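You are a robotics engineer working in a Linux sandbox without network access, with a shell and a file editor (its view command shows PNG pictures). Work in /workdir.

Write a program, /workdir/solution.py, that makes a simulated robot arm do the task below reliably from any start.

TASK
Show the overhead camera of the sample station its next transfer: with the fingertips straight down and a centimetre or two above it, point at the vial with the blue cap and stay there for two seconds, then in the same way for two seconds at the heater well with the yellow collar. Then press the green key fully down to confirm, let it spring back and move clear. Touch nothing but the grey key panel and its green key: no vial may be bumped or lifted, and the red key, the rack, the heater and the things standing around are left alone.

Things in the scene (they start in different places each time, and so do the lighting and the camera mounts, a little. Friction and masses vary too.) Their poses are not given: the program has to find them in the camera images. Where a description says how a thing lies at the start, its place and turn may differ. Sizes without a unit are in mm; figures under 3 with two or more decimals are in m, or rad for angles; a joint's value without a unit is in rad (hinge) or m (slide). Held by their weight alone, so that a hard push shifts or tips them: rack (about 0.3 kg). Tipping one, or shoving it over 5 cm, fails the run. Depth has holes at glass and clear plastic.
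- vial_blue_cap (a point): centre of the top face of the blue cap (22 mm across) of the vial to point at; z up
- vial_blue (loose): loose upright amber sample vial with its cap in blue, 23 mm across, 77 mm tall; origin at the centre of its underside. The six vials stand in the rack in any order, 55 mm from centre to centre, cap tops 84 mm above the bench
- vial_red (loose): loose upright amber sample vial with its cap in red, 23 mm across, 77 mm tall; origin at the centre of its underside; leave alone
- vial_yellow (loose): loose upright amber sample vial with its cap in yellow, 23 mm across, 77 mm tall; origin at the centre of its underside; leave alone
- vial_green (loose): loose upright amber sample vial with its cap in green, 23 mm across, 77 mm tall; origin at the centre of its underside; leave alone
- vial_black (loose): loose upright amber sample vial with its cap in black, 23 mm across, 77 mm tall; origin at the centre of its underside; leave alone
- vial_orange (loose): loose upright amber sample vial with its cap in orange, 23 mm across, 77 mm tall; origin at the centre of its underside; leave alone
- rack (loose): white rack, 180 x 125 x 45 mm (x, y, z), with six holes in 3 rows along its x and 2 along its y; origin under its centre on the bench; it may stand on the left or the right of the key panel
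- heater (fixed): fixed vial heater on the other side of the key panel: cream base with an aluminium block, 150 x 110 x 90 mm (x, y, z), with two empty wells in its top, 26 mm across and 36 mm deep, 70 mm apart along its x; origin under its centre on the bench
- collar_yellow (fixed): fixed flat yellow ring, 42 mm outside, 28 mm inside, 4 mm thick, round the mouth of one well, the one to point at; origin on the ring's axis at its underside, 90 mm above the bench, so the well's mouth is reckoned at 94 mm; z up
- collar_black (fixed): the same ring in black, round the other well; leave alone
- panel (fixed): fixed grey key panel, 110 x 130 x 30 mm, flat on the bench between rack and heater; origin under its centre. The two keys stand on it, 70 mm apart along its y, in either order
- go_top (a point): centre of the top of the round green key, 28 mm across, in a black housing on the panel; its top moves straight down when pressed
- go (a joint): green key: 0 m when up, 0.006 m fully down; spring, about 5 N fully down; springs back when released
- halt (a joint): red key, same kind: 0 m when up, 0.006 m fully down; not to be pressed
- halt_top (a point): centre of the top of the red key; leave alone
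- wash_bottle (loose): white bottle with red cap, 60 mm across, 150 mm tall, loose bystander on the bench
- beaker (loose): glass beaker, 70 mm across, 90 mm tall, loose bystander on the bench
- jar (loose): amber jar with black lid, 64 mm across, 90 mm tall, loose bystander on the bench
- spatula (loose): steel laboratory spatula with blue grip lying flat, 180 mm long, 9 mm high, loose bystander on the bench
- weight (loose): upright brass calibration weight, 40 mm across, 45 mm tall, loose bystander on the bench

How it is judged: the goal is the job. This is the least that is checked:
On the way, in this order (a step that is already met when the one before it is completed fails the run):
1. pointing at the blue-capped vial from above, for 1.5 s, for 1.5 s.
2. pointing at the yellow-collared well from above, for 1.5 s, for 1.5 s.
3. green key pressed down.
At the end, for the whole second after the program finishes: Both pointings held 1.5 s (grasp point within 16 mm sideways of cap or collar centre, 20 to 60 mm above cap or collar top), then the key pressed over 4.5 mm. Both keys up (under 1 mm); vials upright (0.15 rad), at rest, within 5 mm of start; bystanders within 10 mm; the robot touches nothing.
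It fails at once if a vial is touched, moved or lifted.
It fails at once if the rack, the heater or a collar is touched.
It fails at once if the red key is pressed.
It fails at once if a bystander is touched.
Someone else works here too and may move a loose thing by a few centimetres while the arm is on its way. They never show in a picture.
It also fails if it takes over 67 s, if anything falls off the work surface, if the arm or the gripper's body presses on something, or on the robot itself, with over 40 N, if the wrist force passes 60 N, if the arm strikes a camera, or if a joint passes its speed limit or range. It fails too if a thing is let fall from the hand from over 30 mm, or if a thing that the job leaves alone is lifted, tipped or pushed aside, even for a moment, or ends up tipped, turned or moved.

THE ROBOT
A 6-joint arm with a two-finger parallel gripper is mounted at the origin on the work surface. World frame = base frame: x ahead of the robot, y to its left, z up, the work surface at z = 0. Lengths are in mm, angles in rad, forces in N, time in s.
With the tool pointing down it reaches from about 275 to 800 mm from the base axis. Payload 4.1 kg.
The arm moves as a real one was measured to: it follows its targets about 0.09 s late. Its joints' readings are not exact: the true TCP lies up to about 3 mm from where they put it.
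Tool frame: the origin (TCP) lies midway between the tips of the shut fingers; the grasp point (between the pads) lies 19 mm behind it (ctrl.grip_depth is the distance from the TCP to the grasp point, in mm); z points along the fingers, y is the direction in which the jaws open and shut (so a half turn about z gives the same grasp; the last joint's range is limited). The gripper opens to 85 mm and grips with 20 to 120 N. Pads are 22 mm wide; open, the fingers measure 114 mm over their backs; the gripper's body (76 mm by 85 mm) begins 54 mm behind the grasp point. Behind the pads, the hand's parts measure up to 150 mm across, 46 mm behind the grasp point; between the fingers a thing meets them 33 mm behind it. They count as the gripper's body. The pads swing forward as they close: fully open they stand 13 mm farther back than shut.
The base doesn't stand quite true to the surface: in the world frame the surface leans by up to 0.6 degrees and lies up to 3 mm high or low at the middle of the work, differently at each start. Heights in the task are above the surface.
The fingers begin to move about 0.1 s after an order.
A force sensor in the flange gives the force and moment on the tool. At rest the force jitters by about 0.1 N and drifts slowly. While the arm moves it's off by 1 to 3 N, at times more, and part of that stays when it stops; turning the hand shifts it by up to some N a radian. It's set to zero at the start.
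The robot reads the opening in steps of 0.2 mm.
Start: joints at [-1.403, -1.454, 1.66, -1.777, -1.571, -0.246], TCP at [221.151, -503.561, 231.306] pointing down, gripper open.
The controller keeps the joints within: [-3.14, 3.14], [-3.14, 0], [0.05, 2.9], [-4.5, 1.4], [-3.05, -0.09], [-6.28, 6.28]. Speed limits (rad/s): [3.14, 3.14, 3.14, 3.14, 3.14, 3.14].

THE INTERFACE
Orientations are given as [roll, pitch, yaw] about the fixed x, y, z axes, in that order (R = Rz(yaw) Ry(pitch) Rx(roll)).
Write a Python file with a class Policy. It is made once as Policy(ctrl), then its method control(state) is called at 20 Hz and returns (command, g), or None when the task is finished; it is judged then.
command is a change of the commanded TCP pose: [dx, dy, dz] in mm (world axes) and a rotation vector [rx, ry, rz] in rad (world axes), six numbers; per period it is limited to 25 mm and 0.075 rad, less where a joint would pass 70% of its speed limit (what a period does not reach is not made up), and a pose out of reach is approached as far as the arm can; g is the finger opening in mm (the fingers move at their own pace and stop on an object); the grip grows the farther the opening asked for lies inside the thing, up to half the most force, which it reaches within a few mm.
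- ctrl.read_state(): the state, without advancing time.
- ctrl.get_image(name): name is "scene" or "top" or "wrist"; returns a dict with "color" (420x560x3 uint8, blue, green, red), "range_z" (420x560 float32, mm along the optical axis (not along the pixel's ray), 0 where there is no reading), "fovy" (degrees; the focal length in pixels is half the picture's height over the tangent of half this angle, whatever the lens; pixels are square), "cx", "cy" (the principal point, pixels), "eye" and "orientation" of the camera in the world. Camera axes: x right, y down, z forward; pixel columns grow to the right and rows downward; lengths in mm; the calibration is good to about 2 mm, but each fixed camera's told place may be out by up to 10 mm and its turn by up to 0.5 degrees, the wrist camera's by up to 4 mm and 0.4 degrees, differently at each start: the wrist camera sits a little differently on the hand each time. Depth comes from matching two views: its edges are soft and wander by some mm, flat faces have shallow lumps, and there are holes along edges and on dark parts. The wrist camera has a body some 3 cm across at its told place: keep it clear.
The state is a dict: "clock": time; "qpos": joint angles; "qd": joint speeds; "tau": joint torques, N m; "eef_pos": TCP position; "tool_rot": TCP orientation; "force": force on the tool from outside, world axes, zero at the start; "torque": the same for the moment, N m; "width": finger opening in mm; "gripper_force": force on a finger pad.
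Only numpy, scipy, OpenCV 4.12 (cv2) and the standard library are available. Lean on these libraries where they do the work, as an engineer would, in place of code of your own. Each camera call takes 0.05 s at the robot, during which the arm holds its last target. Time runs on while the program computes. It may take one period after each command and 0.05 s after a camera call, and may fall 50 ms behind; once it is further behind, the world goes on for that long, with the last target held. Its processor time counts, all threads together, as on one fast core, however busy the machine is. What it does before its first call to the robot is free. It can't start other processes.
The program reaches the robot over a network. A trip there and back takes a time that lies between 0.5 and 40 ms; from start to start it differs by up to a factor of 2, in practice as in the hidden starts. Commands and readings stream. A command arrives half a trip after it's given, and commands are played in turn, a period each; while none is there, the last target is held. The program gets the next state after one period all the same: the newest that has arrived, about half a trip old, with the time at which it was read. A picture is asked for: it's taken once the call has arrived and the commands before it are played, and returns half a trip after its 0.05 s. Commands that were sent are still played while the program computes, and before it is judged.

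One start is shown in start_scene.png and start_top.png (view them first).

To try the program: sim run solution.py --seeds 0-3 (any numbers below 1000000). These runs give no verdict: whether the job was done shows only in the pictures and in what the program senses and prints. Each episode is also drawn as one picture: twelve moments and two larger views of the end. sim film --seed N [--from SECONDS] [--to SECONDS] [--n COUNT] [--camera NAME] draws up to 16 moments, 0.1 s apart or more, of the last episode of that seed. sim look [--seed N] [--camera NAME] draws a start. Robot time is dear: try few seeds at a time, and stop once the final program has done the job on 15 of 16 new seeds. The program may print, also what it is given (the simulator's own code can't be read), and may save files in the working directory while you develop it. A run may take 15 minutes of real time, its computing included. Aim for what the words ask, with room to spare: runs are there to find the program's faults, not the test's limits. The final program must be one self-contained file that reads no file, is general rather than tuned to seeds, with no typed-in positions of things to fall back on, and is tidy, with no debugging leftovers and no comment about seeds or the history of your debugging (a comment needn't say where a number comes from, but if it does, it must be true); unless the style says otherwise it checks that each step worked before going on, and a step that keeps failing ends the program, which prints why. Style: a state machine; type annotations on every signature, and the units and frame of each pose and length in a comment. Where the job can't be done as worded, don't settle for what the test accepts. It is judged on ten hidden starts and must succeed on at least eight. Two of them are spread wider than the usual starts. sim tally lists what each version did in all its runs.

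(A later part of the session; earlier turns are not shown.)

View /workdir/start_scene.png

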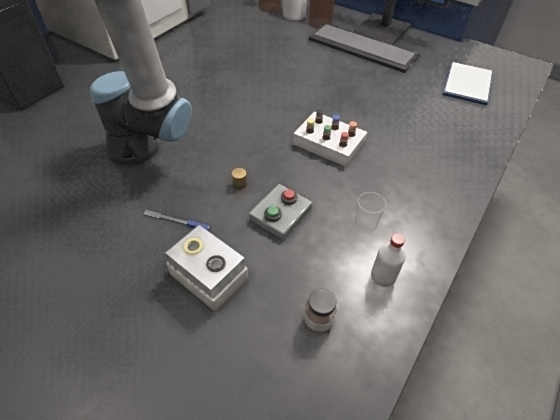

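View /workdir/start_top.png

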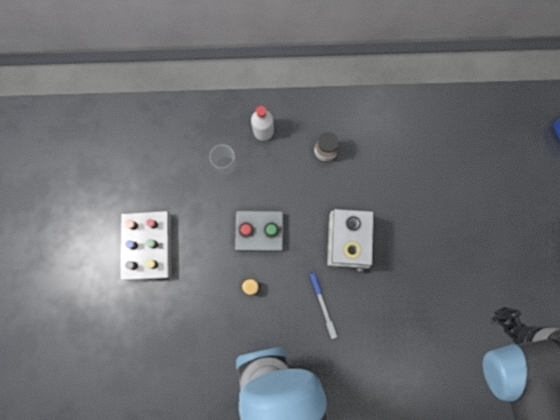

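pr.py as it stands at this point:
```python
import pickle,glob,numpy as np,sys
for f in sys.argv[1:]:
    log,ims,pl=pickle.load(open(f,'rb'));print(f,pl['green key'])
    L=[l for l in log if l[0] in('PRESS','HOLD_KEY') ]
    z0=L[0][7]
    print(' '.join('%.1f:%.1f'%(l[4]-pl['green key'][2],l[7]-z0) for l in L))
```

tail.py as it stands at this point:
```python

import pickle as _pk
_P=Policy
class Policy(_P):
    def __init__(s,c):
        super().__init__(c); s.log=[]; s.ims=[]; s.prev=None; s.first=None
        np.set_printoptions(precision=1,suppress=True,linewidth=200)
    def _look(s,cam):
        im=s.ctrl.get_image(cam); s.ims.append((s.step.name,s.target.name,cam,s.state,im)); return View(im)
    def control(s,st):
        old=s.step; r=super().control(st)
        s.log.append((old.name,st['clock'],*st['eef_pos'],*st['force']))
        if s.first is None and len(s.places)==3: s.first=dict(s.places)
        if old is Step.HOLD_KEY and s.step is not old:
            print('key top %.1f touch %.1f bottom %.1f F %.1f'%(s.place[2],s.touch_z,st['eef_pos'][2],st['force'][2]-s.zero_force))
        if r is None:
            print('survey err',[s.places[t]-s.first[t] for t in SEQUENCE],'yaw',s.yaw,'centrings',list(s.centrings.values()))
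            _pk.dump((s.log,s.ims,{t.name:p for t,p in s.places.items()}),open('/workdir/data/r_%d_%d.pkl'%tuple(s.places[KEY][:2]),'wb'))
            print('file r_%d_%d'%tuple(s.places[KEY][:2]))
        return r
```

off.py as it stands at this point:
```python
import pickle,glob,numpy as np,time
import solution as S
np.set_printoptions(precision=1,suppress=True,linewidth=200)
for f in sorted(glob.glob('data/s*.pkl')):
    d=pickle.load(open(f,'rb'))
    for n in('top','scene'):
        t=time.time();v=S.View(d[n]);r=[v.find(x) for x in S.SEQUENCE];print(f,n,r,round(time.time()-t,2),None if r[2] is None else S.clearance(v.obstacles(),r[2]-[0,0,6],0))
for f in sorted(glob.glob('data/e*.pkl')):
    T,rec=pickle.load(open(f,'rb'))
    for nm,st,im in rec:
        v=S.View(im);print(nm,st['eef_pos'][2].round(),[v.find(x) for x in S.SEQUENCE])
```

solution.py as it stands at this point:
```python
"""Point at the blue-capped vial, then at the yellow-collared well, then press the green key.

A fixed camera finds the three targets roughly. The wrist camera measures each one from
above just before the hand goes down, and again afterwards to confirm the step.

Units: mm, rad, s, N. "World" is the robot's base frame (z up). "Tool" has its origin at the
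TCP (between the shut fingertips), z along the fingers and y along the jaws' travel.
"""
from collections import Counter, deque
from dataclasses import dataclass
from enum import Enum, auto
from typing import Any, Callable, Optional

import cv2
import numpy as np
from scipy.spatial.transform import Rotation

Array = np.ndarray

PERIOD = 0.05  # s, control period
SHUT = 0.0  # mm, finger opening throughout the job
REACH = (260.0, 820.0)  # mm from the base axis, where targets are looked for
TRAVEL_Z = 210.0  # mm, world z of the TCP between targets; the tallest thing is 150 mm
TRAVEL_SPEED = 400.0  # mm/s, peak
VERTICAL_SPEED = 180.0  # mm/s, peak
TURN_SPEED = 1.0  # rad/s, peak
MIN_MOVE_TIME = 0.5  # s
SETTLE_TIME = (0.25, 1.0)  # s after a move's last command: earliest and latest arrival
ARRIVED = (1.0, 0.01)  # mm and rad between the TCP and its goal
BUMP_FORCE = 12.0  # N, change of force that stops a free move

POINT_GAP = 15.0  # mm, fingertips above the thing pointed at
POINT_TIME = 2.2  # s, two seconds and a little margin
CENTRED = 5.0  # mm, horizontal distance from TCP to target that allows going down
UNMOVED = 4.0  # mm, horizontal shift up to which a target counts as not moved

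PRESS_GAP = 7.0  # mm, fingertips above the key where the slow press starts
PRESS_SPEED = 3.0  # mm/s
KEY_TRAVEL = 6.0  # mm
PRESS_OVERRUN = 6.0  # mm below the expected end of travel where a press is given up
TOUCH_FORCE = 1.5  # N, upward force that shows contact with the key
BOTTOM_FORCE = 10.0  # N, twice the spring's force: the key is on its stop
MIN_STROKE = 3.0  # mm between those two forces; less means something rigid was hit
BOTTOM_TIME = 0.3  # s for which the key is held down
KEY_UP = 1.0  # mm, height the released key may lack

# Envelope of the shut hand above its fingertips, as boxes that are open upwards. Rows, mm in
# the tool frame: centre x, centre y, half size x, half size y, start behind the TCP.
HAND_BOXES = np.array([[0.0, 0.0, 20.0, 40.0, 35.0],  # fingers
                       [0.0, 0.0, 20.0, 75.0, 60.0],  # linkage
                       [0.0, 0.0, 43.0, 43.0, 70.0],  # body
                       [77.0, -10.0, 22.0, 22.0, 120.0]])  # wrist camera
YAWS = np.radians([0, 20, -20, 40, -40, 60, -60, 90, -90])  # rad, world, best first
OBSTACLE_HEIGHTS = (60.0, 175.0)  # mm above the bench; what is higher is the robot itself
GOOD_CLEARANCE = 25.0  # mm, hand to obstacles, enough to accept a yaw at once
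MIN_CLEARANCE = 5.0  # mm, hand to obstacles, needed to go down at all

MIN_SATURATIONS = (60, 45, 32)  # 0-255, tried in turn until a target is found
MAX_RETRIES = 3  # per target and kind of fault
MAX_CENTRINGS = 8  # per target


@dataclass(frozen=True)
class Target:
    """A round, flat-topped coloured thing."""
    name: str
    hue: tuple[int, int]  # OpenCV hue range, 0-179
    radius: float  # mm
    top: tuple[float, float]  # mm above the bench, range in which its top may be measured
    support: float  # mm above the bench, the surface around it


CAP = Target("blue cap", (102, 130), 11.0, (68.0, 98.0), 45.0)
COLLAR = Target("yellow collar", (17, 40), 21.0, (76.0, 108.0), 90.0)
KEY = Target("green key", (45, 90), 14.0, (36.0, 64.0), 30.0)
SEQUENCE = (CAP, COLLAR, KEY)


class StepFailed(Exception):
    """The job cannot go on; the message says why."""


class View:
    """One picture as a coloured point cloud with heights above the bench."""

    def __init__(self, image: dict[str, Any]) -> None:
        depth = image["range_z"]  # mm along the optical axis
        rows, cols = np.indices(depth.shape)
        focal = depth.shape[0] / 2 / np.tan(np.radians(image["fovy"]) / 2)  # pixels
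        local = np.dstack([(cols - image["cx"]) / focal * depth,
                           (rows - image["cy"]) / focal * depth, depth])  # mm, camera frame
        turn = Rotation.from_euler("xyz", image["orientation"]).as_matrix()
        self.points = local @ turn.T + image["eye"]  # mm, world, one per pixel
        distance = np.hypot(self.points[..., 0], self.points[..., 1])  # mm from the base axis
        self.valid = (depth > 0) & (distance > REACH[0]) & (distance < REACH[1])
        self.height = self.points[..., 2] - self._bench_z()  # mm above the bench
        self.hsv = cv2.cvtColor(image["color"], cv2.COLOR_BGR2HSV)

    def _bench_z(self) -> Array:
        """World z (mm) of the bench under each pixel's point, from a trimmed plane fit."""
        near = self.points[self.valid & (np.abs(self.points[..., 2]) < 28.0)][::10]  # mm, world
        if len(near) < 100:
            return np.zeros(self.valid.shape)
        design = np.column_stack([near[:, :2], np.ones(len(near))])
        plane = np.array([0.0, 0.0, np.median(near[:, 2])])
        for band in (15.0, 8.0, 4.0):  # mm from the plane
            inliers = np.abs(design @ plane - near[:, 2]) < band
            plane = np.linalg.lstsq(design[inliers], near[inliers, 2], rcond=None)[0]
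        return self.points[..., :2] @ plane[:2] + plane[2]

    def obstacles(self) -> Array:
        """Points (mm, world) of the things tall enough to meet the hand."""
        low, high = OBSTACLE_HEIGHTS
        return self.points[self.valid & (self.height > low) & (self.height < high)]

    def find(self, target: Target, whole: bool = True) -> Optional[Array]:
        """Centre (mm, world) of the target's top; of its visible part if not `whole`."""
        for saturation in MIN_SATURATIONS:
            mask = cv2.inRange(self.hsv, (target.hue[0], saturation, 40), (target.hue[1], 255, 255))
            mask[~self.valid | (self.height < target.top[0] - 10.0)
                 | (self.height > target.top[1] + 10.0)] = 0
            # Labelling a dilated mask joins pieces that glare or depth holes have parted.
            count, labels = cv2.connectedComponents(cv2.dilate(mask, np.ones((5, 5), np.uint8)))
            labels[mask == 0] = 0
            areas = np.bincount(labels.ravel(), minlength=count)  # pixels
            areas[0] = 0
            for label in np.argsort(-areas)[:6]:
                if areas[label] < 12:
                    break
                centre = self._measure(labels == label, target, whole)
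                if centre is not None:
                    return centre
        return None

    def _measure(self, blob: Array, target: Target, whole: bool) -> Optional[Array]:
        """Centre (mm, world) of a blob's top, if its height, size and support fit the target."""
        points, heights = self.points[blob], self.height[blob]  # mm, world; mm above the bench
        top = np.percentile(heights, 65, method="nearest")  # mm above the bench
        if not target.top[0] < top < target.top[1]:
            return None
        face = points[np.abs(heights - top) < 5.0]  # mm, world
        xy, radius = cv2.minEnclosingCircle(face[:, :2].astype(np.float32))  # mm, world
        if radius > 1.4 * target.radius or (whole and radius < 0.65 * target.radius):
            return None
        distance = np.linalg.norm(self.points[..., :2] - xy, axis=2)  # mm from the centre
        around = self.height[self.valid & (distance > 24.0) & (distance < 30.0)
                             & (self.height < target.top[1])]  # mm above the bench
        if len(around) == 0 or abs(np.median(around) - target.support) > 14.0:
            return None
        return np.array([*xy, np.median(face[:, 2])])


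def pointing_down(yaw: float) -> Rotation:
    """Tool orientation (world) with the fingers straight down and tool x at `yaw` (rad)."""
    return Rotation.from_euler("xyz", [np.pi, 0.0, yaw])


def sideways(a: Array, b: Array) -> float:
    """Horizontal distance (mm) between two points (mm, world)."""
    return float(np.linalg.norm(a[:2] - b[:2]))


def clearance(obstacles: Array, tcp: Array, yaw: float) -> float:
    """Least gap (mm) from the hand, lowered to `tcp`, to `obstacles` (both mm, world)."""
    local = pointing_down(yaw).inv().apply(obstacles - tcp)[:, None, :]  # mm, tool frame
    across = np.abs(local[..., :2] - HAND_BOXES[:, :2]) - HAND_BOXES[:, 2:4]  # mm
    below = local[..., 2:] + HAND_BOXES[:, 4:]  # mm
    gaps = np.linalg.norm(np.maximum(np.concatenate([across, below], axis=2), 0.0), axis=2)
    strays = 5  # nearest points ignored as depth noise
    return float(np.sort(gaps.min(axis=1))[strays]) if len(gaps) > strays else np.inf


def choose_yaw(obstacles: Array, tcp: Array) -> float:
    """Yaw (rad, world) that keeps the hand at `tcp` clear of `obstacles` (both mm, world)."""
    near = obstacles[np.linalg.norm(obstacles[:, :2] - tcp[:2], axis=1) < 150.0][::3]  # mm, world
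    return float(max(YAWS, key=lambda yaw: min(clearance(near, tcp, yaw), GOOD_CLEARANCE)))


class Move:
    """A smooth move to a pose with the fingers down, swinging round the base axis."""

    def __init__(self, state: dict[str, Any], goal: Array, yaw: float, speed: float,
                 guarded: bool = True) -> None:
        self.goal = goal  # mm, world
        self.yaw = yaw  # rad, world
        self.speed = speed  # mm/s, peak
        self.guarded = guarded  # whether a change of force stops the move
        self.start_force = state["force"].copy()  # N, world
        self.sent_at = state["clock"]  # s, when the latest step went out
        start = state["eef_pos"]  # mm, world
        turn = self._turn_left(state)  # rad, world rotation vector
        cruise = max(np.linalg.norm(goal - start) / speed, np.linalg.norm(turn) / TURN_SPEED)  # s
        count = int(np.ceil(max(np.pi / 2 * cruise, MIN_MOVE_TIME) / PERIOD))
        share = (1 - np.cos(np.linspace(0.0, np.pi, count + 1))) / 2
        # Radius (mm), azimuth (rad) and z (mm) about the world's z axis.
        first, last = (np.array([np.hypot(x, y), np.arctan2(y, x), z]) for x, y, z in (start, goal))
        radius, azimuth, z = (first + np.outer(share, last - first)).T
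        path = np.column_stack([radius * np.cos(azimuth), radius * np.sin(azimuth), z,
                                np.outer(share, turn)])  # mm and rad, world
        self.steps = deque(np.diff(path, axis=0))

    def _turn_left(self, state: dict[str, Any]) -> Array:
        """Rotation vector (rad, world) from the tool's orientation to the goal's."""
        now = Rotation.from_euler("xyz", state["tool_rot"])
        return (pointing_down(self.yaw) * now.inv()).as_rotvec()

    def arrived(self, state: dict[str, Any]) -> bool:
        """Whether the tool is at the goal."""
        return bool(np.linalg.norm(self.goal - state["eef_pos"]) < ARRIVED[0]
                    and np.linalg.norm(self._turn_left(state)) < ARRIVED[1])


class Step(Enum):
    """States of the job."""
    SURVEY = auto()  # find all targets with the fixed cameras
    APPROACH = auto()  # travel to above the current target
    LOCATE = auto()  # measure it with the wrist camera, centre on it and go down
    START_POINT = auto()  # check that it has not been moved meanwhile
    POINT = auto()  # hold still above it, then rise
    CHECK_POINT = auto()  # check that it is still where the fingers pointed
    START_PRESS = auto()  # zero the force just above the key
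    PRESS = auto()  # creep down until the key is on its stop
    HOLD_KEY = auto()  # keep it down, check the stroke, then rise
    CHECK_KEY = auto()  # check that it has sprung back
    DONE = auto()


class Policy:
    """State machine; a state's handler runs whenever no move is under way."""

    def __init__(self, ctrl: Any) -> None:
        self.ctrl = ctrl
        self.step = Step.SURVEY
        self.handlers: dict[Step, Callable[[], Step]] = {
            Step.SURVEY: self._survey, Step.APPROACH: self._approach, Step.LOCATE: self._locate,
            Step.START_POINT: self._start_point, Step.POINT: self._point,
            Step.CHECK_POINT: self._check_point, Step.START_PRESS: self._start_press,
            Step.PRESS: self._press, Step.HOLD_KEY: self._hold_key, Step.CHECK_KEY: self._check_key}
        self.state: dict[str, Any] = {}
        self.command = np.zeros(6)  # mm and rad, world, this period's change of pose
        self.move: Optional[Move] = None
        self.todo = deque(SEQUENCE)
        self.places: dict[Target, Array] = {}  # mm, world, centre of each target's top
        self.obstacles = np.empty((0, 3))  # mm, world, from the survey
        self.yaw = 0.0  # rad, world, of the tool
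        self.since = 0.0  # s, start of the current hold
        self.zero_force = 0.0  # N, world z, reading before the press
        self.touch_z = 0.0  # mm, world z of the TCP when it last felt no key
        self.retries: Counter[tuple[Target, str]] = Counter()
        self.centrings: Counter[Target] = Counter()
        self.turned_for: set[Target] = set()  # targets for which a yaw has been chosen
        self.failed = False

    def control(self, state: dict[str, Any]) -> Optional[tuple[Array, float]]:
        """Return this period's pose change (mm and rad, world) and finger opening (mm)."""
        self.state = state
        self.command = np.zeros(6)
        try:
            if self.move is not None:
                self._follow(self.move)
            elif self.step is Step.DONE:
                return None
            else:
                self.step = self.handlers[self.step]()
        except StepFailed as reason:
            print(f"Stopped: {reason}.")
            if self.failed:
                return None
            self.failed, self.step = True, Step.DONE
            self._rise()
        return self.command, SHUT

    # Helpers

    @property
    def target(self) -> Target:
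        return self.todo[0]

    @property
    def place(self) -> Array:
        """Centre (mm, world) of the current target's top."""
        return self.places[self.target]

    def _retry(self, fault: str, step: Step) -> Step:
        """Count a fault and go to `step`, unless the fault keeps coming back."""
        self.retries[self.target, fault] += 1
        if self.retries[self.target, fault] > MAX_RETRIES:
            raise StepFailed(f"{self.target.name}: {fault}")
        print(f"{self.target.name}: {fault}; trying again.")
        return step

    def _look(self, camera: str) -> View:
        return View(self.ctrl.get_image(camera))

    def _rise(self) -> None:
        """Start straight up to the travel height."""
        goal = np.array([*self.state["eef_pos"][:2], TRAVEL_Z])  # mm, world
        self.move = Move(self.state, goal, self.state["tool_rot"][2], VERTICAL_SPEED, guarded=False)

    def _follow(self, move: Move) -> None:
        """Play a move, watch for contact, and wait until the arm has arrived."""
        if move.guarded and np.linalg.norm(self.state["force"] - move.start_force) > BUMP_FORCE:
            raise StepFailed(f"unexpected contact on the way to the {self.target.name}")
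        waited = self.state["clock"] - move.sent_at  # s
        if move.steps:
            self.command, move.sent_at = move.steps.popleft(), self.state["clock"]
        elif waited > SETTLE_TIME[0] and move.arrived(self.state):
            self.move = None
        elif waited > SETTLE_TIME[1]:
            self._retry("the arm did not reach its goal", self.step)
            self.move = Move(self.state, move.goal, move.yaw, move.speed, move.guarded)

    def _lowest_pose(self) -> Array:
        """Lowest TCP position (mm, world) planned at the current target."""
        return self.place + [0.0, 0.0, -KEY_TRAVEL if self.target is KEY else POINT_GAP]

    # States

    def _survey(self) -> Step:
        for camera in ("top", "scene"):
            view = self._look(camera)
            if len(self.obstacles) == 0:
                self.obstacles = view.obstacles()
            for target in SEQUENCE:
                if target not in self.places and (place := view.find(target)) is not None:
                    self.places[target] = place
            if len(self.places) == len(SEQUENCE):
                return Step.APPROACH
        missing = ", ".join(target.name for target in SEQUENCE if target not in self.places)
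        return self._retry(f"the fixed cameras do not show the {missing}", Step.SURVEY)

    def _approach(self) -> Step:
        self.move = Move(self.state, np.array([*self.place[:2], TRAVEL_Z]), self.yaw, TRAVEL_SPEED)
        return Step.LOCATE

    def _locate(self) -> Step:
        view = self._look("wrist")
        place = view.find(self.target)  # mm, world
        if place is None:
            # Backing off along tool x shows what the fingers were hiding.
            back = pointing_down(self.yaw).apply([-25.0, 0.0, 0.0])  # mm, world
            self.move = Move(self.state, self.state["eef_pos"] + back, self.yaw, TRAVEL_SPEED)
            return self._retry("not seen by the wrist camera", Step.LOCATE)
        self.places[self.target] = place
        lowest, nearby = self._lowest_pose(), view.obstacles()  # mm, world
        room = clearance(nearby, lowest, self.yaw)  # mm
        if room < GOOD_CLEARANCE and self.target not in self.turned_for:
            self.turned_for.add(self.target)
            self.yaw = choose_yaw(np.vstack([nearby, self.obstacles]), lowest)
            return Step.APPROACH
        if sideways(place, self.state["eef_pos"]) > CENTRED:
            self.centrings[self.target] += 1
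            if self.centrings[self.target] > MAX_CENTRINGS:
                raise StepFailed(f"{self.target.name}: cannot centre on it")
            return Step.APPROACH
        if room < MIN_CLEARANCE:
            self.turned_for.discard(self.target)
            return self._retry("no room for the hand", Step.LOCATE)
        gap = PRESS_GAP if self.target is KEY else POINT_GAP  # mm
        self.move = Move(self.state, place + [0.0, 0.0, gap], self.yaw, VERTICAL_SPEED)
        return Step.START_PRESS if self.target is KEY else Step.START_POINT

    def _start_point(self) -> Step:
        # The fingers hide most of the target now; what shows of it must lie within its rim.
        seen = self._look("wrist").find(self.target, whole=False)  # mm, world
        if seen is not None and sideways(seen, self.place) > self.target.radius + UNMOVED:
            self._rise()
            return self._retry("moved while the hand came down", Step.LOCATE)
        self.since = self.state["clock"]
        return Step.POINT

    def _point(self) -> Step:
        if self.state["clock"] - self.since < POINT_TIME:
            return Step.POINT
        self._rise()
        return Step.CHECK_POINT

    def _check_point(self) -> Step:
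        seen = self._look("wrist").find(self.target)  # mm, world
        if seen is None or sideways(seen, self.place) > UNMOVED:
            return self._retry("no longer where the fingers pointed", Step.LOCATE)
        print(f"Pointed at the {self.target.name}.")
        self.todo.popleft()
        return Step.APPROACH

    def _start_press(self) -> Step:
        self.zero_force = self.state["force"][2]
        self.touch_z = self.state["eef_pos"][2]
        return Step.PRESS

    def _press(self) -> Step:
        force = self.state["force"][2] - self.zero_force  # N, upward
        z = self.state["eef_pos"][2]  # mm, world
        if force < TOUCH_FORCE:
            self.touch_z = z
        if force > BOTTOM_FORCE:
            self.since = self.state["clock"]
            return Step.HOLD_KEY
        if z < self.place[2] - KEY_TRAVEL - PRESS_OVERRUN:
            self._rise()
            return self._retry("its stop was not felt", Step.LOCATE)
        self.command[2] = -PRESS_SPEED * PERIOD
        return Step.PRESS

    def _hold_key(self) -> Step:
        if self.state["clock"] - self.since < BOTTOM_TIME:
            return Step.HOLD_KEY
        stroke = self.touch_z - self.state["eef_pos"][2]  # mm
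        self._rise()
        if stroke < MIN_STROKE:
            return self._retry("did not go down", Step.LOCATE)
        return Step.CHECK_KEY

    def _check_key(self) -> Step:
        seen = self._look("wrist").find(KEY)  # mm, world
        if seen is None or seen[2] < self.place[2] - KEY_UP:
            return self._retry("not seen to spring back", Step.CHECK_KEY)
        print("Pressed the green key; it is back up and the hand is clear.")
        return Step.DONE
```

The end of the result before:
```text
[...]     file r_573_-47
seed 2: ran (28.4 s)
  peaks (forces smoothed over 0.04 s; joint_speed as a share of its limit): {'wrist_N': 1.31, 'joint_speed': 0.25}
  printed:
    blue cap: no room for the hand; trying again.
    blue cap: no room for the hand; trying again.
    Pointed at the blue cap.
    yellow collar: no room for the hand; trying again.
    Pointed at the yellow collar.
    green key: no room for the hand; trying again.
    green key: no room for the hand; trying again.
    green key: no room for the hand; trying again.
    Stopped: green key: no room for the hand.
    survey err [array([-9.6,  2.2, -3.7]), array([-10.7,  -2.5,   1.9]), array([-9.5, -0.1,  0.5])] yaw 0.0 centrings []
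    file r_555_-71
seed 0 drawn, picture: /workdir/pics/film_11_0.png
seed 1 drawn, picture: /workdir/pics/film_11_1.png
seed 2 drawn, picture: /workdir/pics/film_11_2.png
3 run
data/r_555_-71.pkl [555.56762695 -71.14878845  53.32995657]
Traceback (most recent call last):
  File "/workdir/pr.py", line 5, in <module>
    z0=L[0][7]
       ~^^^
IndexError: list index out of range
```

```bash
cd /workdir; cat > an3.py <<'E'
import pickle,glob,numpy as np,cv2
import solution as S
out=[]
for f in sorted(glob.glob('data/r_*')):
    log,ims,pl=pickle.load(open(f,'rb'))
    for step,t,cam,st,im in ims:
        if step!='LOCATE': continue
        v=S.View(im);low=pl[t]+[0,0,-6 if 'key' in t else 15]
        m=v.valid&(v.height>60)&(v.height<175)
        rob=((im['range_z']>0)&(v.height>175)).astype('u1')
        r=[round(S.clearance(v.points[m&(cv2.dilate(rob,np.ones((k,k),'u1'))==0)],low,st['tool_rot'][2])) for k in(1,3,5,7,9,13,21)]
        print(f,t,r)
    c=im['color'].copy();c[m]=(0,0,255);out.append(c)
cv2.imwrite('a.png',np.hstack(out))
E
python3 an3.py; python3 pr.py data/r_573*
```

View /workdir/a.png

```text
data/r_555_-71.pkl blue cap [0, 39, 48, 48, 48, 48, 48]
data/r_555_-71.pkl blue cap [1, 48, 49, 49, 49, 49, 49]
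data/r_555_-71.pkl blue cap [0, 48, 48, 48, 48, 48, 48]
data/r_555_-71.pkl blue cap [0, 48, 48, 48, 48, 48, 48]
data/r_555_-71.pkl blue cap [7, 48, 48, 48, 48, 48, 48]
data/r_555_-71.pkl blue cap [8, 48, 48, 48, 48, 48, 48]
data/r_555_-71.pkl yellow collar [0, 48, 48, 48, 48, 48, 48]
data/r_555_-71.pkl yellow collar [4, 48, 48, 48, 48, 48, 48]
data/r_555_-71.pkl yellow collar [0, 48, 48, 48, 48, 48, 48]
data/r_555_-71.pkl yellow collar [17, 48, 48, 48, 48, 48, 48]
data/r_555_-71.pkl green key [0, 23, 90, 90, 90, 90, 90]
data/r_555_-71.pkl green key [0, 60, 90, 90, 90, 90, 90]
data/r_555_-71.pkl green key [0, 91, 91, 91, 91, 91, 91]
data/r_555_-71.pkl green key [0, 71, 91, 91, 91, 91, 91]
data/r_555_-71.pkl green key [5, 91, 91, 91, 91, 91, 91]
data/r_555_-71.pkl green key [0, 52, 91, 91, 91, 91, 91]
data/r_555_-71.pkl green key [10, 91, 91, 91, 91, 91, 91]
data/r_555_-71.pkl green key [0, 54, 91, 91, 91, 91, 91]
data/r_573_-47.pkl blue cap [10, 49, 49, 49, 49, 49, 49]
data/r_573_-47.pkl blue cap [6, 31, 48, 48, 48, 48, 48]
data/r_573_-47.pkl yellow collar [0, 48, 48, 48, 48, 48, 48]
data/r_573_-47.pkl yellow collar [2, 48, 48, 48, 48, 48, 48]
data/r_573_-47.pkl yellow collar [0, 48, 48, 48, 48, 48, 48]
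data/r_573_-47.pkl yellow collar [10, 48, 48, 48, 48, 48, 48]
data/r_573_-47.pkl green key [0, 64, 77, 77, 77, 77, 77]
data/r_573_-47.pkl green key [0, 72, 72, 72, 72, 72, 72]
data/r_573_-47.pkl green key [0, 42, 72, 72, 72, 72, 72]
data/r_573_-47.pkl green key [30, 72, 72, 72, 72, 72, 72]
data/r_628_55.pkl blue cap [0, 49, 49, 49, 49, 49, 49]
data/r_628_55.pkl blue cap [0, 48, 48, 48, 48, 48, 48]
data/r_628_55.pkl blue cap [0, 48, 48, 48, 48, 48, 48]
data/r_628_55.pkl blue cap [0, 49, 49, 49, 49, 49, 49]
data/r_628_55.pkl blue cap [0, 48, 48, 48, 48, 48, 48]
data/r_628_55.pkl blue cap [0, 48, 48, 48, 48, 48, 48]
data/r_628_55.pkl blue cap [3, 48, 48, 48, 48, 48, 48]
data/r_628_55.pkl blue cap [0, 48, 48, 48, 48, 48, 48]
data/r_573_-47.pkl [573.91210938 -47.65241241  53.35545278]
7.0:0.0 7.0:-0.2 6.9:-0.3 6.8:-0.2 6.7:-0.1 6.5:-0.1 6.4:-0.2 6.3:-0.1 6.1:-0.3 5.9:-0.4 5.8:-0.3 5.6:-0.4 5.5:-0.2 5.3:-0.3 5.2:-0.3 5.0:-0.5 4.9:-0.8 4.7:-0.4 4.6:-0.9 4.4:-0.9 4.3:-0.4 4.1:-0.6 4.0:-0.4 3.8:-0.5 3.7:-0.6 3.5:-0.8 3.4:-0.6 3.2:-0.8 3.1:-0.7 3.0:-0.5 2.8:-0.9 2.6:-0.9 2.5:-0.6 2.3:-0.5 2.2:-0.3 2.0:-0.7 1.9:-0.5 1.8:-0.6 1.6:-0.9 1.4:-0.5 1.3:-0.6 1.1:-0.2 1.0:-0.3 0.9:-0.3 0.7:-0.6 0.5:-0.7 0.4:-0.5 0.2:-0.6 0.1:-0.7 -0.1:-0.4 -0.2:-0.6 -0.4:-0.7 -0.5:0.9 -0.6:0.9 -0.7:0.7 -0.9:0.7 -1.1:0.9 -1.2:1.0 -1.3:1.0 -1.5:1.1 -1.6:1.1 -1.8:1.2 -1.9:1.2 -2.1:1.3 -2.2:1.2 -2.4:1.4 -2.5:1.7 -2.6:1.5 -2.8:1.4 -2.9:1.5 -3.1:2.0 -3.2:2.2 -3.4:2.2 -3.5:2.5 -3.6:2.5 -3.8:2.5 -4.0:2.4 -4.1:2.5 -4.2:2.7 -4.4:2.8 -4.5:2.6 -4.7:2.5 -4.8:2.7 -5.0:2.6 -5.1:3.0 -5.3:3.1 -5.4:3.0 -5.6:3.2 -5.7:3.1 -5.9:3.4 -6.0:3.3 -6.2:3.7 -6.3:4.0 -6.4:4.2 -6.6:6.2 -6.6:8.3 -6.7:10.6 -6.7:12.5 -6.7:13.1 -6.7:13.0 -6.7:12.8 -6.7:12.9 -6.7:12.9 -6.7:12.9
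```

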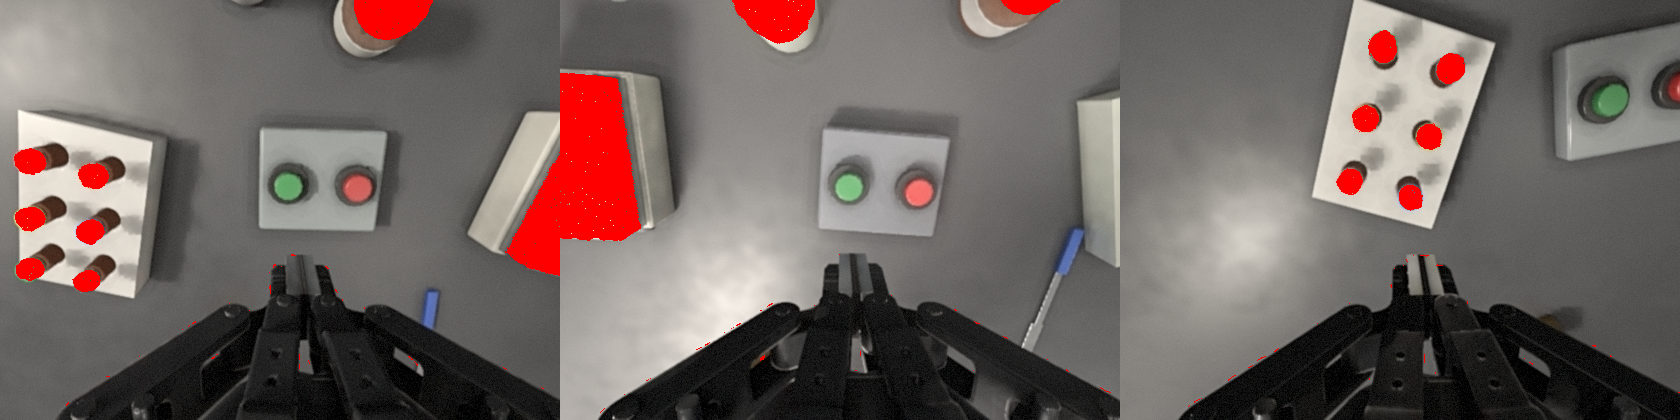

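```bash
cd /workdir; python3 - <<'E'
s=open('solution.py').read()
def rep(a,b):
    global s
    assert s.count(a)==1,a
    s=s.replace(a,b)
rep('''        self.valid = (depth > 0) & (distance > REACH[0]) & (distance < REACH[1])
''','''        self.has_depth = depth > 0
        self.valid = self.has_depth & (distance > REACH[0]) & (distance < REACH[1])
''')
rep('''        return self.points[self.valid & (self.height > low) & (self.height < high)]
''','''        # Depth is smeared along the robot's outline, which leaves points in mid-air there.
        robot = (self.has_depth & (self.height >= high)).astype(np.uint8)
        away = cv2.dilate(robot, np.ones((11, 11), np.uint8)) == 0
        return self.points[self.valid & away & (self.height > low)]
''')
rep('''TOUCH_FORCE = 1.5  # N, upward force that shows contact with the key
BOTTOM_FORCE = 10.0  # N, twice the spring's force: the key is on its stop
MIN_STROKE = 3.0  # mm between those two forces; less means something rigid was hit
''','''BOTTOM_FORCE = 12.0  # N, well over the spring's 5 N: the key is on its stop
FREE_SPAN = (6.5, 9.0)  # mm above the stop, where the fingers are not yet on the key
SPRING_SPAN = (4.0, 5.5)  # mm above the stop, where they already load the spring
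SPRING_FORCE = 0.8  # N, least rise of force from the one span to the other
''')
rep('''        self.touch_z = 0.0  # mm, world z of the TCP when it last felt no key
''','''        self.stroke: list[tuple[float, float]] = []  # TCP z (mm) and force z (N), world
''')
rep('''        self.touch_z = self.state["eef_pos"][2]
''','''        self.stroke = []
''')
rep('''        if force < TOUCH_FORCE:
            self.touch_z = z
''','''        self.stroke.append((z, force))
''')
rep('''        stroke = self.touch_z - self.state["eef_pos"][2]  # mm
        self._rise()
        if stroke < MIN_STROKE:
            return self._retry("did not go down", Step.LOCATE)
''','''        self._rise()
        if not full_stroke(np.array(self.stroke)):
            return self._retry("its full stroke was not felt", Step.LOCATE)
''')
rep('''class Move:
''','''def full_stroke(samples: Array) -> bool:
    """Whether a spring was felt before the stop; rows: TCP z (mm) and force z (N), world."""
    above_stop = samples[:, 0] - samples[-1, 0]  # mm
    free, spring = (samples[(above_stop > low) & (above_stop < high), 1]
                    for low, high in (FREE_SPAN, SPRING_SPAN))  # N
    if len(free) == 0 or len(spring) == 0:
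        return False
    return bool(np.median(spring) - np.median(free) > SPRING_FORCE)


class Move:
''')
open('solution.py','w').write(s)
t=open('tail.py').read()
i=t.index("            print('key top");j=t.index('\n',i)
t=t[:i]+"""            a=np.array(s.stroke);h=a[:,0]-a[-1,0]
            print('height err %.1f spring %.1f F %.1f'%(a[-1,0]+6.2-s.place[2],np.median(a[(h>4)&(h<5.5),1])-np.median(a[(h>6.5)&(h<9),1]),st['force'][2]-s.zero_force))"""+t[j:]
open('tail.py','w').write(t)
E
rm data/r_*; cat solution.py tail.py > dev.py; sim run dev.py --seeds 2-7
```

```text
seed 2: ran (30.08 s)
  peaks (forces smoothed over 0.04 s; joint_speed as a share of its limit): {'wrist_N': 18.56, 'joint_speed': 0.25}
  printed:
    Pointed at the blue cap.
    Pointed at the yellow collar.
    height err -1.1 spring 2.3 F 16.4
    Pressed the green key; it is back up and the hand is clear.
    survey err [array([-9.9,  2.3, -3.9]), array([-10.9,  -2.5,   1.8]), array([-10.6,  -0.6,   0.5])] yaw 0.0 centrings [1, 1, 1]
    file r_554_-71
seed 3: ran (27.97 s)
  peaks (forces smoothed over 0.04 s; joint_speed as a share of its limit): {'wrist_N': 18.68, 'joint_speed': 0.28}
  printed:
    Pointed at the blue cap.
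    Pointed at the yellow collar.
    height err -0.3 spring 2.5 F 16.9
    Pressed the green key; it is back up and the hand is clear.
    survey err [array([ 0.6,  4.2, -1.5]), array([-0.8,  8. ,  4. ]), array([0.2, 8.8, 2.1])] yaw 0.0 centrings [1, 1]
    file r_450_26
seed 4: ran (29.42 s)
  peaks (forces smoothed over 0.04 s; joint_speed as a share of its limit): {'wrist_N': 15.77, 'joint_speed': 0.24}
  printed:
    Pointed at the blue cap.
    Pointed at the yellow collar.
    height err 4.3 spring 2.3 F 14.0
    Pressed the green key; it is back up and the hand is clear.
    survey err [array([5.9, 2.8, 5.5]), array([10.8, -0.5, 11.6]), array([9.9, 3.5, 5.7])] yaw 0.0 centrings [1, 1, 1]
    file r_543_114
seed 5: ran (26.43 s)
  peaks (forces smoothed over 0.04 s; joint_speed as a share of its limit): {'wrist_N': 17.88, 'joint_speed': 0.24}
  printed:
    Pointed at the blue cap.
    Pointed at the yellow collar.
    height err 2.9 spring 2.2 F 15.6
    Pressed the green key; it is back up and the hand is clear.
    survey err [array([ 5.3, -5.2,  9.2]), array([ 0.5, -0. , 13.3]), array([ 3.5,  0.7, 10.6])] yaw 0.0 centrings [1]
    file r_549_58
seed 6: ran (28.88 s)
  peaks (forces smoothed over 0.04 s; joint_speed as a share of its limit): {'wrist_N': 18.01, 'joint_speed': 0.26}
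  printed:
    Pointed at the blue cap.
    Pointed at the yellow collar.
    height err -2.9 spring 2.3 F 16.5
    Pressed the green key; it is back up and the hand is clear.
    survey err [array([8.5, 3.6, 5.8]), array([2.6, 1. , 3.1]), array([3.1, 3.2, 4.6])] yaw 0.0 centrings [1]
    file r_446_2
seed 7: ran (30.29 s)
  peaks (forces smoothed over 0.04 s; joint_speed as a share of its limit): {'wrist_N': 18.13, 'joint_speed': 0.27}
  printed:
    Pointed at the blue cap.
    Pointed at the yellow collar.
    height err -0.5 spring 3.0 F 16.4
    Pressed the green key; it is back up and the hand is clear.
    survey err [array([1.7, 6.9, 7.3]), array([-0.6,  2. ,  4.7]), array([3.4, 5. , 4.5])] yaw 0.0 centrings [1, 1]
    file r_471_87
seed 2 drawn, picture: /workdir/pics/film_17_2.png
seed 3 drawn, picture: /workdir/pics/film_17_3.png
seed 4 drawn, picture: /workdir/pics/film_17_4.png
seed 5 drawn, picture: /workdir/pics/film_17_5.png
seed 6 drawn, picture: /workdir/pics/film_17_6.png
seed 7 drawn, picture: /workdir/pics/film_17_7.png
6 run
```

```bash
cd /workdir; cat > an4.py <<'E'
import pickle,glob,numpy as np,cv2
import solution as S
from scipy.spatial.transform import Rotation as R
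np.set_printoptions(precision=1,suppress=True,linewidth=200)
for f in sorted(glob.glob('data/r_*')):
    log,ims,pl=pickle.load(open(f,'rb'))
    zb=[l[4] for l in log if l[0]=='PRESS'][-1];print(f,'err %.1f'%(zb+6.2-pl['green key'][2]))
    out=[]
    for step,t,cam,st,im in ims:
        if cam!='wrist' or step=='START_POINT': continue
        v=S.View(im);Rt=R.from_euler('xyz',st['tool_rot']).as_matrix()
        L=(v.points-st['eef_pos'])@Rt;eye=(im['eye']-st['eef_pos'])@Rt
        L=L[v.has_depth&(abs(L[...,0])<30)&(abs(L[...,1])<25)&(L[...,2]>-28)&(L[...,2]<20)]
        side=L[(L[:,2]<-10)]
        x=np.percentile(side[:,0],75)
        face=side[side[:,0]>x-1.5];y=np.median(face[:,1])
        x=np.median(side[abs(side[:,1]-y)<5,0])
        on=eye+(L-eye)*((x-eye[0])/(L[:,0]-eye[0]))[:,None]
        k=abs(on[:,1]-y)<5
        zs=np.sort(on[k,2]);
        k2=k&(abs(L[:,0]-x)<1)
        out.append([x,y,zs[-8],np.percentile(on[k2,2],98)])
    out=np.array(out);print('   ',out.mean(0),out.std(0))
E
python3 an4.py
```

View /workdir/pics/film_17_4.png

```text
data/r_446_2.pkl err -2.9
    [10.4  0.5 -8.4 -9.7] [0.1 0.2 0.5 0.2]
data/r_450_26.pkl err -0.3
    [10.2 -0.9 -6.1 -7.5] [0.1 0.1 0.4 0.8]
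data/r_471_87.pkl err -0.5
    [10.2 -1.7 -5.9 -7.3] [0.1 0.1 0.4 0.1]
data/r_543_114.pkl err 4.3
    [10.8 -0.8 -1.2 -2.7] [0.  0.1 0.6 0.5]
data/r_549_58.pkl err 2.9
    [12.9 -0.1 -3.3 -4.8] [0.1 0.2 0.4 0.5]
data/r_554_-71.pkl err -1.1
    [ 7.7 -0.4 -5.5 -7.4] [0.1 0.1 0.1 0.5]
```

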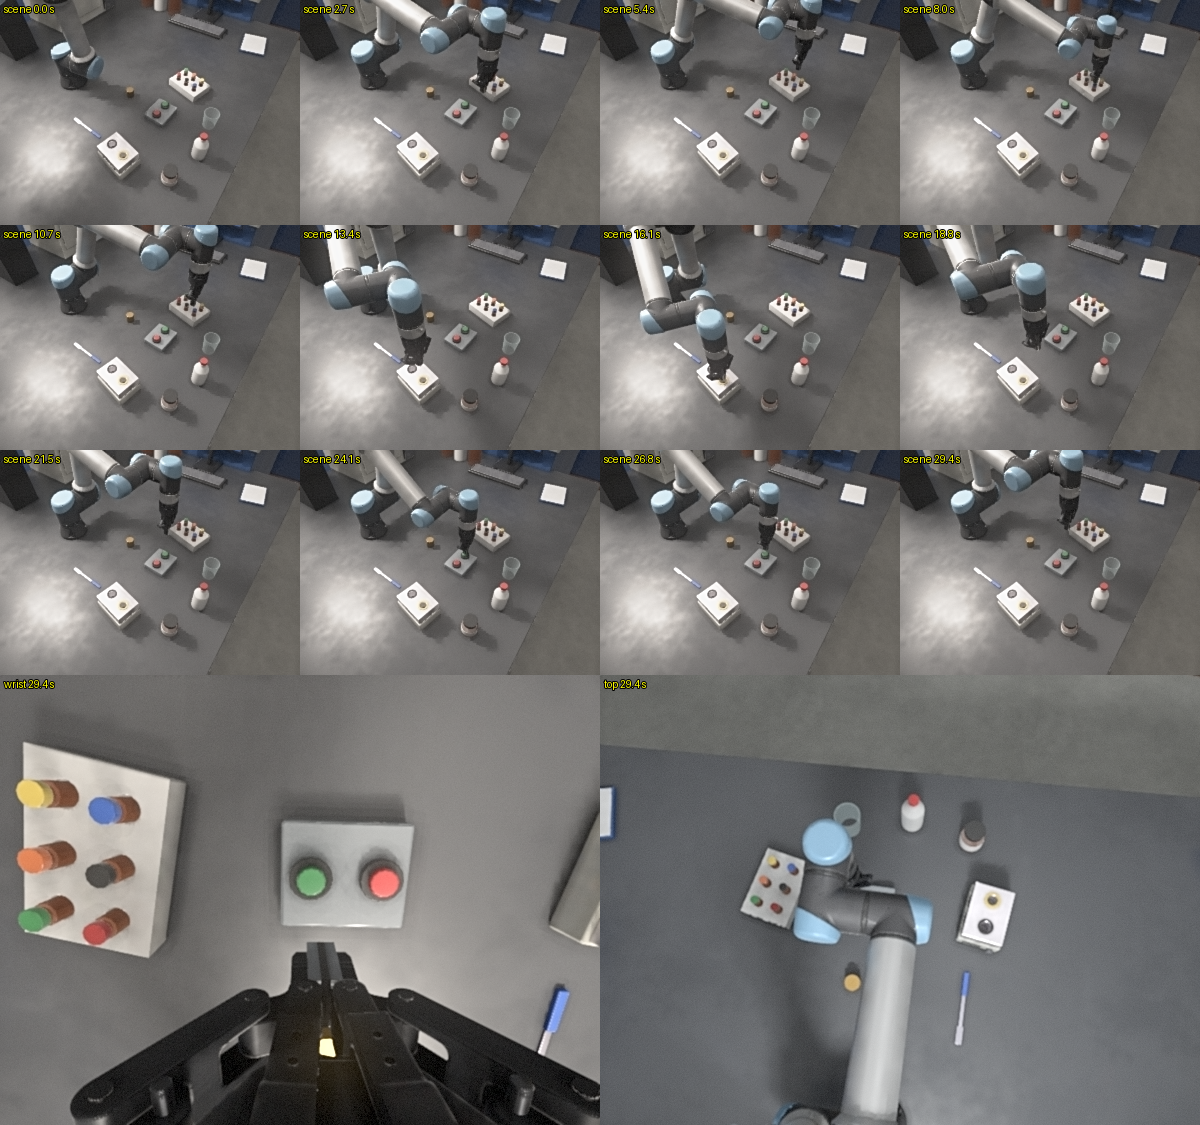

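```bash
cd /workdir; python3 - <<'E'
s=open('solution.py').read()
def rep(a,b):
    global s
    assert s.count(a)==1,a
    s=s.replace(a,b)
rep('''A fixed camera finds the three targets roughly. The wrist camera measures each one from
above just before the hand goes down, and again afterwards to confirm the step.
''','''A fixed camera finds the three targets roughly. The wrist camera, calibrated on the fingertips,
measures each one just before the hand goes down, and again afterwards to confirm the step.
''')
rep('''MIN_SATURATIONS =''','''# Where a true wrist camera sees the end of the shut pads' near side (mm, tool frame): half a
# pad's width out, and a little behind the TCP because depth readings stop short of the edge.
PAD_EDGE = np.array([11.0, 0.0, -5.5])
MAX_CAMERA_ERROR = 7.0  # mm along any tool axis; a larger estimate is not believed

MIN_SATURATIONS =''')
rep('''    def __init__(self, image: dict[str, Any]) -> None:
''','''    def __init__(self, image: dict[str, Any], error: Array) -> None:
        """`error` (mm, world) is the camera's told place less its true place."""
        self.eye = image["eye"] - error  # mm, world
''')
rep('turn.T + image["eye"]','turn.T + self.eye')
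rep('''def pointing_down(''','''def wrist_camera_error(view: View, state: dict[str, Any]) -> Optional[Array]:
    """Wrist camera's told place less its true place (mm, tool frame), from the shut pads."""
    to_tool = Rotation.from_euler("xyz", state["tool_rot"]).inv()
    eye = to_tool.apply(view.eye - state["eef_pos"])  # mm, tool frame
    points = to_tool.apply(view.points[view.has_depth] - state["eef_pos"])  # mm, tool frame
    tips = points[np.all(np.abs(points - [0.0, 0.0, -4.0]) < [30.0, 25.0, 24.0], axis=1)]
    side = tips[tips[:, 2] < -10.0]  # mm, tool frame, away from the smeared edge
    if len(side) < 100:
        return None
    # The pads' sides stand out towards the camera from the fingers that carry them.
    y = np.median(side[side[:, 0] > np.percentile(side[:, 0], 75) - 1.5, 1])  # mm, tool frame
    middle = side[np.abs(side[:, 1] - y) < 5.0]  # mm, tool frame
    if len(middle) < 30:
        return None
    x = np.median(middle[:, 0])  # mm, tool frame
    # Sliding each point along its ray onto the side's plane removes the depth noise.
    flat = eye + (tips - eye) * ((x - eye[0]) / (tips[:, :1] - eye[0]))  # mm, tool frame
    z = np.percentile(flat[np.abs(flat[:, 1] - y) < 5.0, 2], 98)  # mm, tool frame
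    error = np.array([x, y, z]) - PAD_EDGE
    return error if np.all(np.abs(error) < MAX_CAMERA_ERROR) else None


def pointing_down(''')
rep('''    LOCATE = auto()''','''    CALIBRATE = auto()  # once: find the wrist camera's offset from the shut fingertips
    LOCATE = auto()''')
rep('''            Step.SURVEY: self._survey, Step.APPROACH: self._approach, Step.LOCATE: self._locate,
''','''            Step.SURVEY: self._survey, Step.APPROACH: self._approach,
            Step.CALIBRATE: self._calibrate, Step.LOCATE: self._locate,
''')
rep('''        self.yaw = 0.0  #''','''        self.camera_error = np.zeros(3)  # mm, tool frame, of the wrist camera's told place
        self.calibrated = False
        self.yaw = 0.0  #''')
rep('''        return View(self.ctrl.get_image(camera))
''','''        error = self.camera_error if camera == "wrist" else np.zeros(3)  # mm, tool frame
        to_world = Rotation.from_euler("xyz", self.state["tool_rot"])
        return View(self.ctrl.get_image(camera), to_world.apply(error))
''')
rep('''self.yaw, TRAVEL_SPEED)
        return Step.LOCATE
''','''self.yaw, TRAVEL_SPEED)
        return Step.LOCATE if self.calibrated else Step.CALIBRATE

    def _calibrate(self) -> Step:
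        if self.state["width"] > SHUT + 2.0:
            return self._retry("the fingers are not shut", Step.APPROACH)
        errors = [wrist_camera_error(self._look("wrist"), self.state) for _ in range(3)]
        errors = [error for error in errors if error is not None]  # mm, tool frame
        if not errors:
            return self._retry("the wrist camera does not show the fingertips", Step.APPROACH)
        self.camera_error, self.calibrated = np.median(errors, axis=0), True
        return Step.LOCATE
''')
open('solution.py','w').write(s)
t=open('tail.py').read()
t=t.replace("""        im=s.ctrl.get_image(cam); s.ims.append((s.step.name,s.target.name,cam,s.state,im)); return View(im)""",
"""        c=s.ctrl
        class W:
            def get_image(_,n):
                im=c.get_image(n); s.ims.append((s.step.name,s.target.name,cam,s.state,im)); return im
        s.ctrl=W(); v=super()._look(cam); s.ctrl=c; return v""").replace("'yaw',s.yaw,","'yaw',s.yaw,'cam',s.camera_error,")
open('tail.py','w').write(t)
E
cat > an5.py <<'E'
import pickle,glob,numpy as np,cv2
import solution as S
np.set_printoptions(precision=1,suppress=True,linewidth=200)
Z=np.zeros(3);crops=[]
mods={'none':lambda c:c,'dark':lambda c:c*.45,'bright':lambda c:c*1.3,'warm':lambda c:c*[.85,1,1.1],'cool':lambda c:c*[1.12,1,.88],'green':lambda c:c*[.92,1.06,.92],'pale':lambda c:c*.65+c.mean(2,keepdims=True)*.35}
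bad={m:[] for m in mods};n=0
for f in sorted(glob.glob('data/r_*')):
    log,ims,pl=pickle.load(open(f,'rb'))
    zb=[l[4] for l in log if l[0]=='PRESS'][-1]
    E=np.array([S.wrist_camera_error(S.View(im,Z),st) for step,t,cam,st,im in ims if cam=='wrist' and step!='START_POINT'])
    print(f,'err %.1f'%(zb+6.2-pl['green key'][2]),E.mean(0),E.std(0))
    for step,t,cam,st,im in ims:
        if step=='START_POINT':
            crops.append(im['color'][150:330,200:400]);T=[x for x in S.SEQUENCE if x.name==t][0];r=S.View(im,Z).find(T,False);print('    sliver',t,None if r is None else r-pl[t]);continue
        for T in S.SEQUENCE:
            if cam=='wrist' and T.name!=t: continue
            n+=1
            for m,fn in mods.items():
                r=S.View({**im,'color':np.clip(fn(im['color'].astype(float)),0,255).astype('u1')},Z).find(T)
                if r is None: bad[m].append((cam,T.name,None))
                elif S.sideways(r,pl[T.name])>(3 if cam=='wrist' else 20): bad[m].append((cam,T.name,r-pl[T.name]))
print(n,bad)
cv2.imwrite('a.png',np.vstack([np.hstack(crops[0::2]),np.hstack(crops[1::2])]))
E
python3 an5.py
```

View /workdir/a.png

```text
data/r_446_2.pkl err -2.9 [-0.6  0.5 -2.9] [0.1 0.2 0.5]
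    sliver blue cap [ 1.1 -0.3 -0.2]
    sliver yellow collar [ 0.8 -0.5 -0.1]
data/r_450_26.pkl err -0.3 [-0.8 -0.9 -1. ] [0.1 0.1 0.4]
    sliver blue cap [ 1.3 -0.4  0.2]
    sliver yellow collar [ 0.4 -0.7  0.6]
data/r_471_87.pkl err -0.5 [-0.8 -1.7 -0.7] [0.1 0.1 0.1]
    sliver blue cap [ 1.1 -0.4 -0. ]
    sliver yellow collar [ 1.3 -0.7  0.4]
data/r_543_114.pkl err 4.3 [-0.2 -0.8  3.9] [0.  0.1 0.5]
    sliver blue cap [ 2.1 -0.4  0.2]
    sliver yellow collar [ 0.5 -0.7  0.5]
data/r_549_58.pkl err 2.9 [ 1.9 -0.1  2. ] [0.1 0.2 0.5]
    sliver blue cap [ 3.8  0.6 -0. ]
    sliver yellow collar [0.6 0.7 0.7]
data/r_554_-71.pkl err -1.1 [-3.3 -0.4 -0.5] [0.1 0.1 0.5]
    sliver blue cap [ 0.9  0.5 -0.3]
    sliver yellow collar [ 0.4  0.5 -0.4]
66 {'none': [], 'dark': [], 'bright': [], 'warm': [('wrist', 'yellow collar', array([-64.3,   9.7,   0.2])), ('wrist', 'yellow collar', array([-62.9,  11.2,   0.4])), ('wrist', 'yellow collar', None), ('wrist', 'yellow collar', None), ('wrist', 'yellow collar', None), ('wrist', 'yellow collar', None), ('wrist', 'yellow collar', None), ('top', 'blue cap', None), ('wrist', 'yellow collar', array([-66.4,  13.7,   0.8])), ('wrist', 'yellow collar', array([-65.5,  16. ,   0.7])), ('wrist', 'yellow collar', array([-66.5,  23.1,   0.7])), ('wrist', 'yellow collar', None), ('wrist', 'yellow collar', None), ('wrist', 'yellow collar', None), ('wrist', 'yellow collar', None), ('wrist', 'yellow collar', None)], 'cool': [('top', 'yellow collar', None), ('top', 'yellow collar', None), ('top', 'yellow collar', None), ('top', 'yellow collar', None), ('top', 'yellow collar', None), ('top', 'yellow collar', None)], 'green': [('top', 'green key', None)], 'pale': [('wrist', 'green key', array([3. , 0.6, 0.2])), ('wrist', 'green key', array([3.1, 1.4, 0.5]))]}
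```

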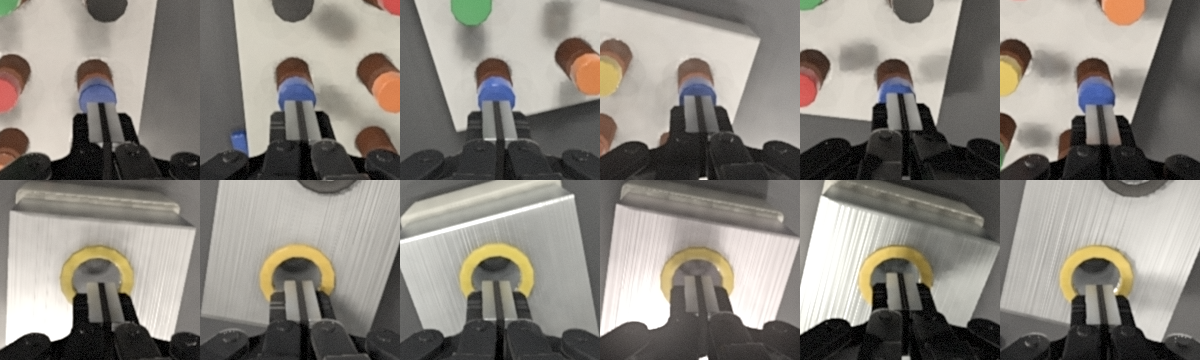

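```bash
cd /workdir; python3 - <<'E'
s=open('solution.py').read()
def rep(a,b):
    global s
    assert s.count(a)==1,a
    s=s.replace(a,b)
rep('''cv2.cvtColor(image["color"], cv2.COLOR_BGR2HSV)
''','''cv2.cvtColor(self._balanced(image["color"]), cv2.COLOR_BGR2HSV)

    def _balanced(self, colour: Array) -> Array:
        """The picture without its colour cast; rack, heater and panel are mostly neutral."""
        raised = self.valid & (self.height > 20.0) & (self.height < 110.0)  # mm above the bench
        samples = colour[raised & (colour.min(axis=2) > 25) & (colour.max(axis=2) < 250)]
        if len(samples) < 200:
            return colour
        cast = np.median(samples / samples.mean(axis=1, keepdims=True), axis=0)
        return cv2.transform(colour, np.diag(1.0 / cast))
''')
rep('MIN_SATURATIONS = (60, 45, 32)','MIN_SATURATIONS = (60, 45, 32, 80)')
open('solution.py','w').write(s)
E
python3 an5.py | tail -1; sed -i 's/S.View(d\[n\])/S.View(d[n],np.zeros(3))/;s/S.View(im)/S.View(im,np.zeros(3))/' off.py; python3 off.py | head -12
cat > inj.py <<'E'

_Q=Policy
class Policy(_Q):
    done=set()
    def _survey(s):
        r=super()._survey()
        s.places[CAP]=s.places[CAP]+[-45,25,0]      # as if the rack had been moved en route
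        return r
    def _locate(s):
        r=super()._locate()
        if r is Step.START_POINT and s.target is CAP:
            n=len(s.done)
            if n<2:                                  # as if moved during the descent
                s.done.add(n); s.places[CAP]=s.place+([0,30,0] if n==0 else [30,0,0])
                s.move=Move(s.state,s.place+[0,0,POINT_GAP],s.yaw,VERTICAL_SPEED)
        return r
    def _look(s,cam):
        v=super()._look(cam)
        if cam=='wrist' and s.target is KEY:         # phantom tall thing beside the key
            o=v.obstacles(); k=s.first[KEY]
            ph=np.array([[k[0]+a,k[1]+80,z] for a in range(-20,20,4) for z in range(70,150,5)])
            v.obstacles=lambda: np.vstack([o,ph])
        return v
E
cat solution.py tail.py inj.py > dev2.py; sim run dev2.py --seeds 8-9
```

```text
66 {'none': [], 'dark': [], 'bright': [], 'warm': [], 'cool': [], 'green': [], 'pale': []}
data/s0_866.pkl top [array([530.5, 114.3,  90.5]), array([ 515.9, -350.8,   93.1]), array([567.6, -70.7,  52.3])] 0.05 89.38316983880136
data/s0_866.pkl scene [array([518.1, 128.2,  80.3]), array([ 504. , -346.8,   81.6]), array([554.6, -61.4,  45.4])] 0.05 93.98878502821151
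data/s1_868.pkl top [array([ 435.9, -254.5,   84. ]), array([422.1, 249.3,  85.6]), array([450.3,  15.6,  49. ])] 0.05 96.22280471845407
data/s1_868.pkl scene [array([ 439.5, -250.7,   74.8]), array([420. , 250.6,  82.2]), array([451.7,  23.1,  44.6])] 0.05 92.63256804600627
data/s2_862.pkl top [array([548.2, 240.7,  84. ]), array([ 578.6, -241.7,   86.5]), array([629.1,  55.4,  51.8])] 0.05 70.16510976026379
data/s2_862.pkl scene [array([536.7, 238.5,  96.6]), array([ 569.2, -245.4,  101.8]), array([619.8,  49.5,  61.7])] 0.05 65.01136958413524
data/s3_865.pkl top [array([ 625.5, -328.1,   67.7]), array([569.2, 217.5,  85.5]), array([569.1, -39. ,  38.7])] 0.04 57.73816958680842
data/s3_865.pkl scene [array([ 634.6, -339.4,   79. ]), array([580.5, 202.6,  85.1]), array([581.9, -56.7,  44.7])] 0.05 57.27501705285928
data/s4_1423.pkl top [array([ 401.1, -285.7,   67.5]), array([560.7, 297.5,  81.4]), array([547.6,  58.1,  40.4])] 0.05 94.05220043225138
data/s4_1423.pkl scene [array([ 403.9, -291.7,   79.1]), None, array([547.9,  48.6,  47.8])] 0.05 83.65917753156977
data/s5_1420.pkl top [array([606.3, 278.3,  76.7]), array([ 561.7, -238.3,   81.2]), array([534.4, 110.5,  46. ])] 0.05 100.09525020138453
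data/s5_1420.pkl scene [array([601. , 281.9,  87. ]), array([ 565.5, -236.3,   99.2]), array([535.3, 112.4,  57.3])] 0.05 101.41562565135519
seed 8: ran (42.1 s)
  peaks (forces smoothed over 0.04 s; joint_speed as a share of its limit): {'wrist_N': 18.36, 'joint_speed': 0.31}
  printed:
    blue cap: moved while the hand came down; trying again.
    blue cap: no longer where the fingers pointed; trying again.
    Pointed at the blue cap.
    Pointed at the yellow collar.
    height err 0.4 spring 2.4 F 16.3
    Pressed the green key; it is back up and the hand is clear.
    survey err [array([ 42.1, -16.4,   0.2]), array([2.6, 3.9, 0. ]), array([ 0.9,  6. , -0. ])] yaw 1.5707963267948966 cam [-1.7 -2.  -1. ] centrings [3]
    file r_478_4
seed 9: ran (40.31 s)
  peaks (forces smoothed over 0.04 s; joint_speed as a share of its limit): {'wrist_N': 16.6, 'joint_speed': 0.32}
  printed:
    blue cap: moved while the hand came down; trying again.
    blue cap: no longer where the fingers pointed; trying again.
    Pointed at the blue cap.
    Pointed at the yellow collar.
    height err -0.2 spring 1.6 F 14.7
    Pressed the green key; it is back up and the hand is clear.
    survey err [array([ 38.8, -29.2,   0.6]), array([-9. , -6.9,  0.5]), array([-8.1, -4.5,  5.6])] yaw 1.0471975511965976 cam [-0.3  0.8 -1.7] centrings [3, 1]
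    file r_606_63
seed 8 drawn, picture: /workdir/pics/film_19_8.png
seed 9 drawn, picture: /workdir/pics/film_19_9.png
2 run
```

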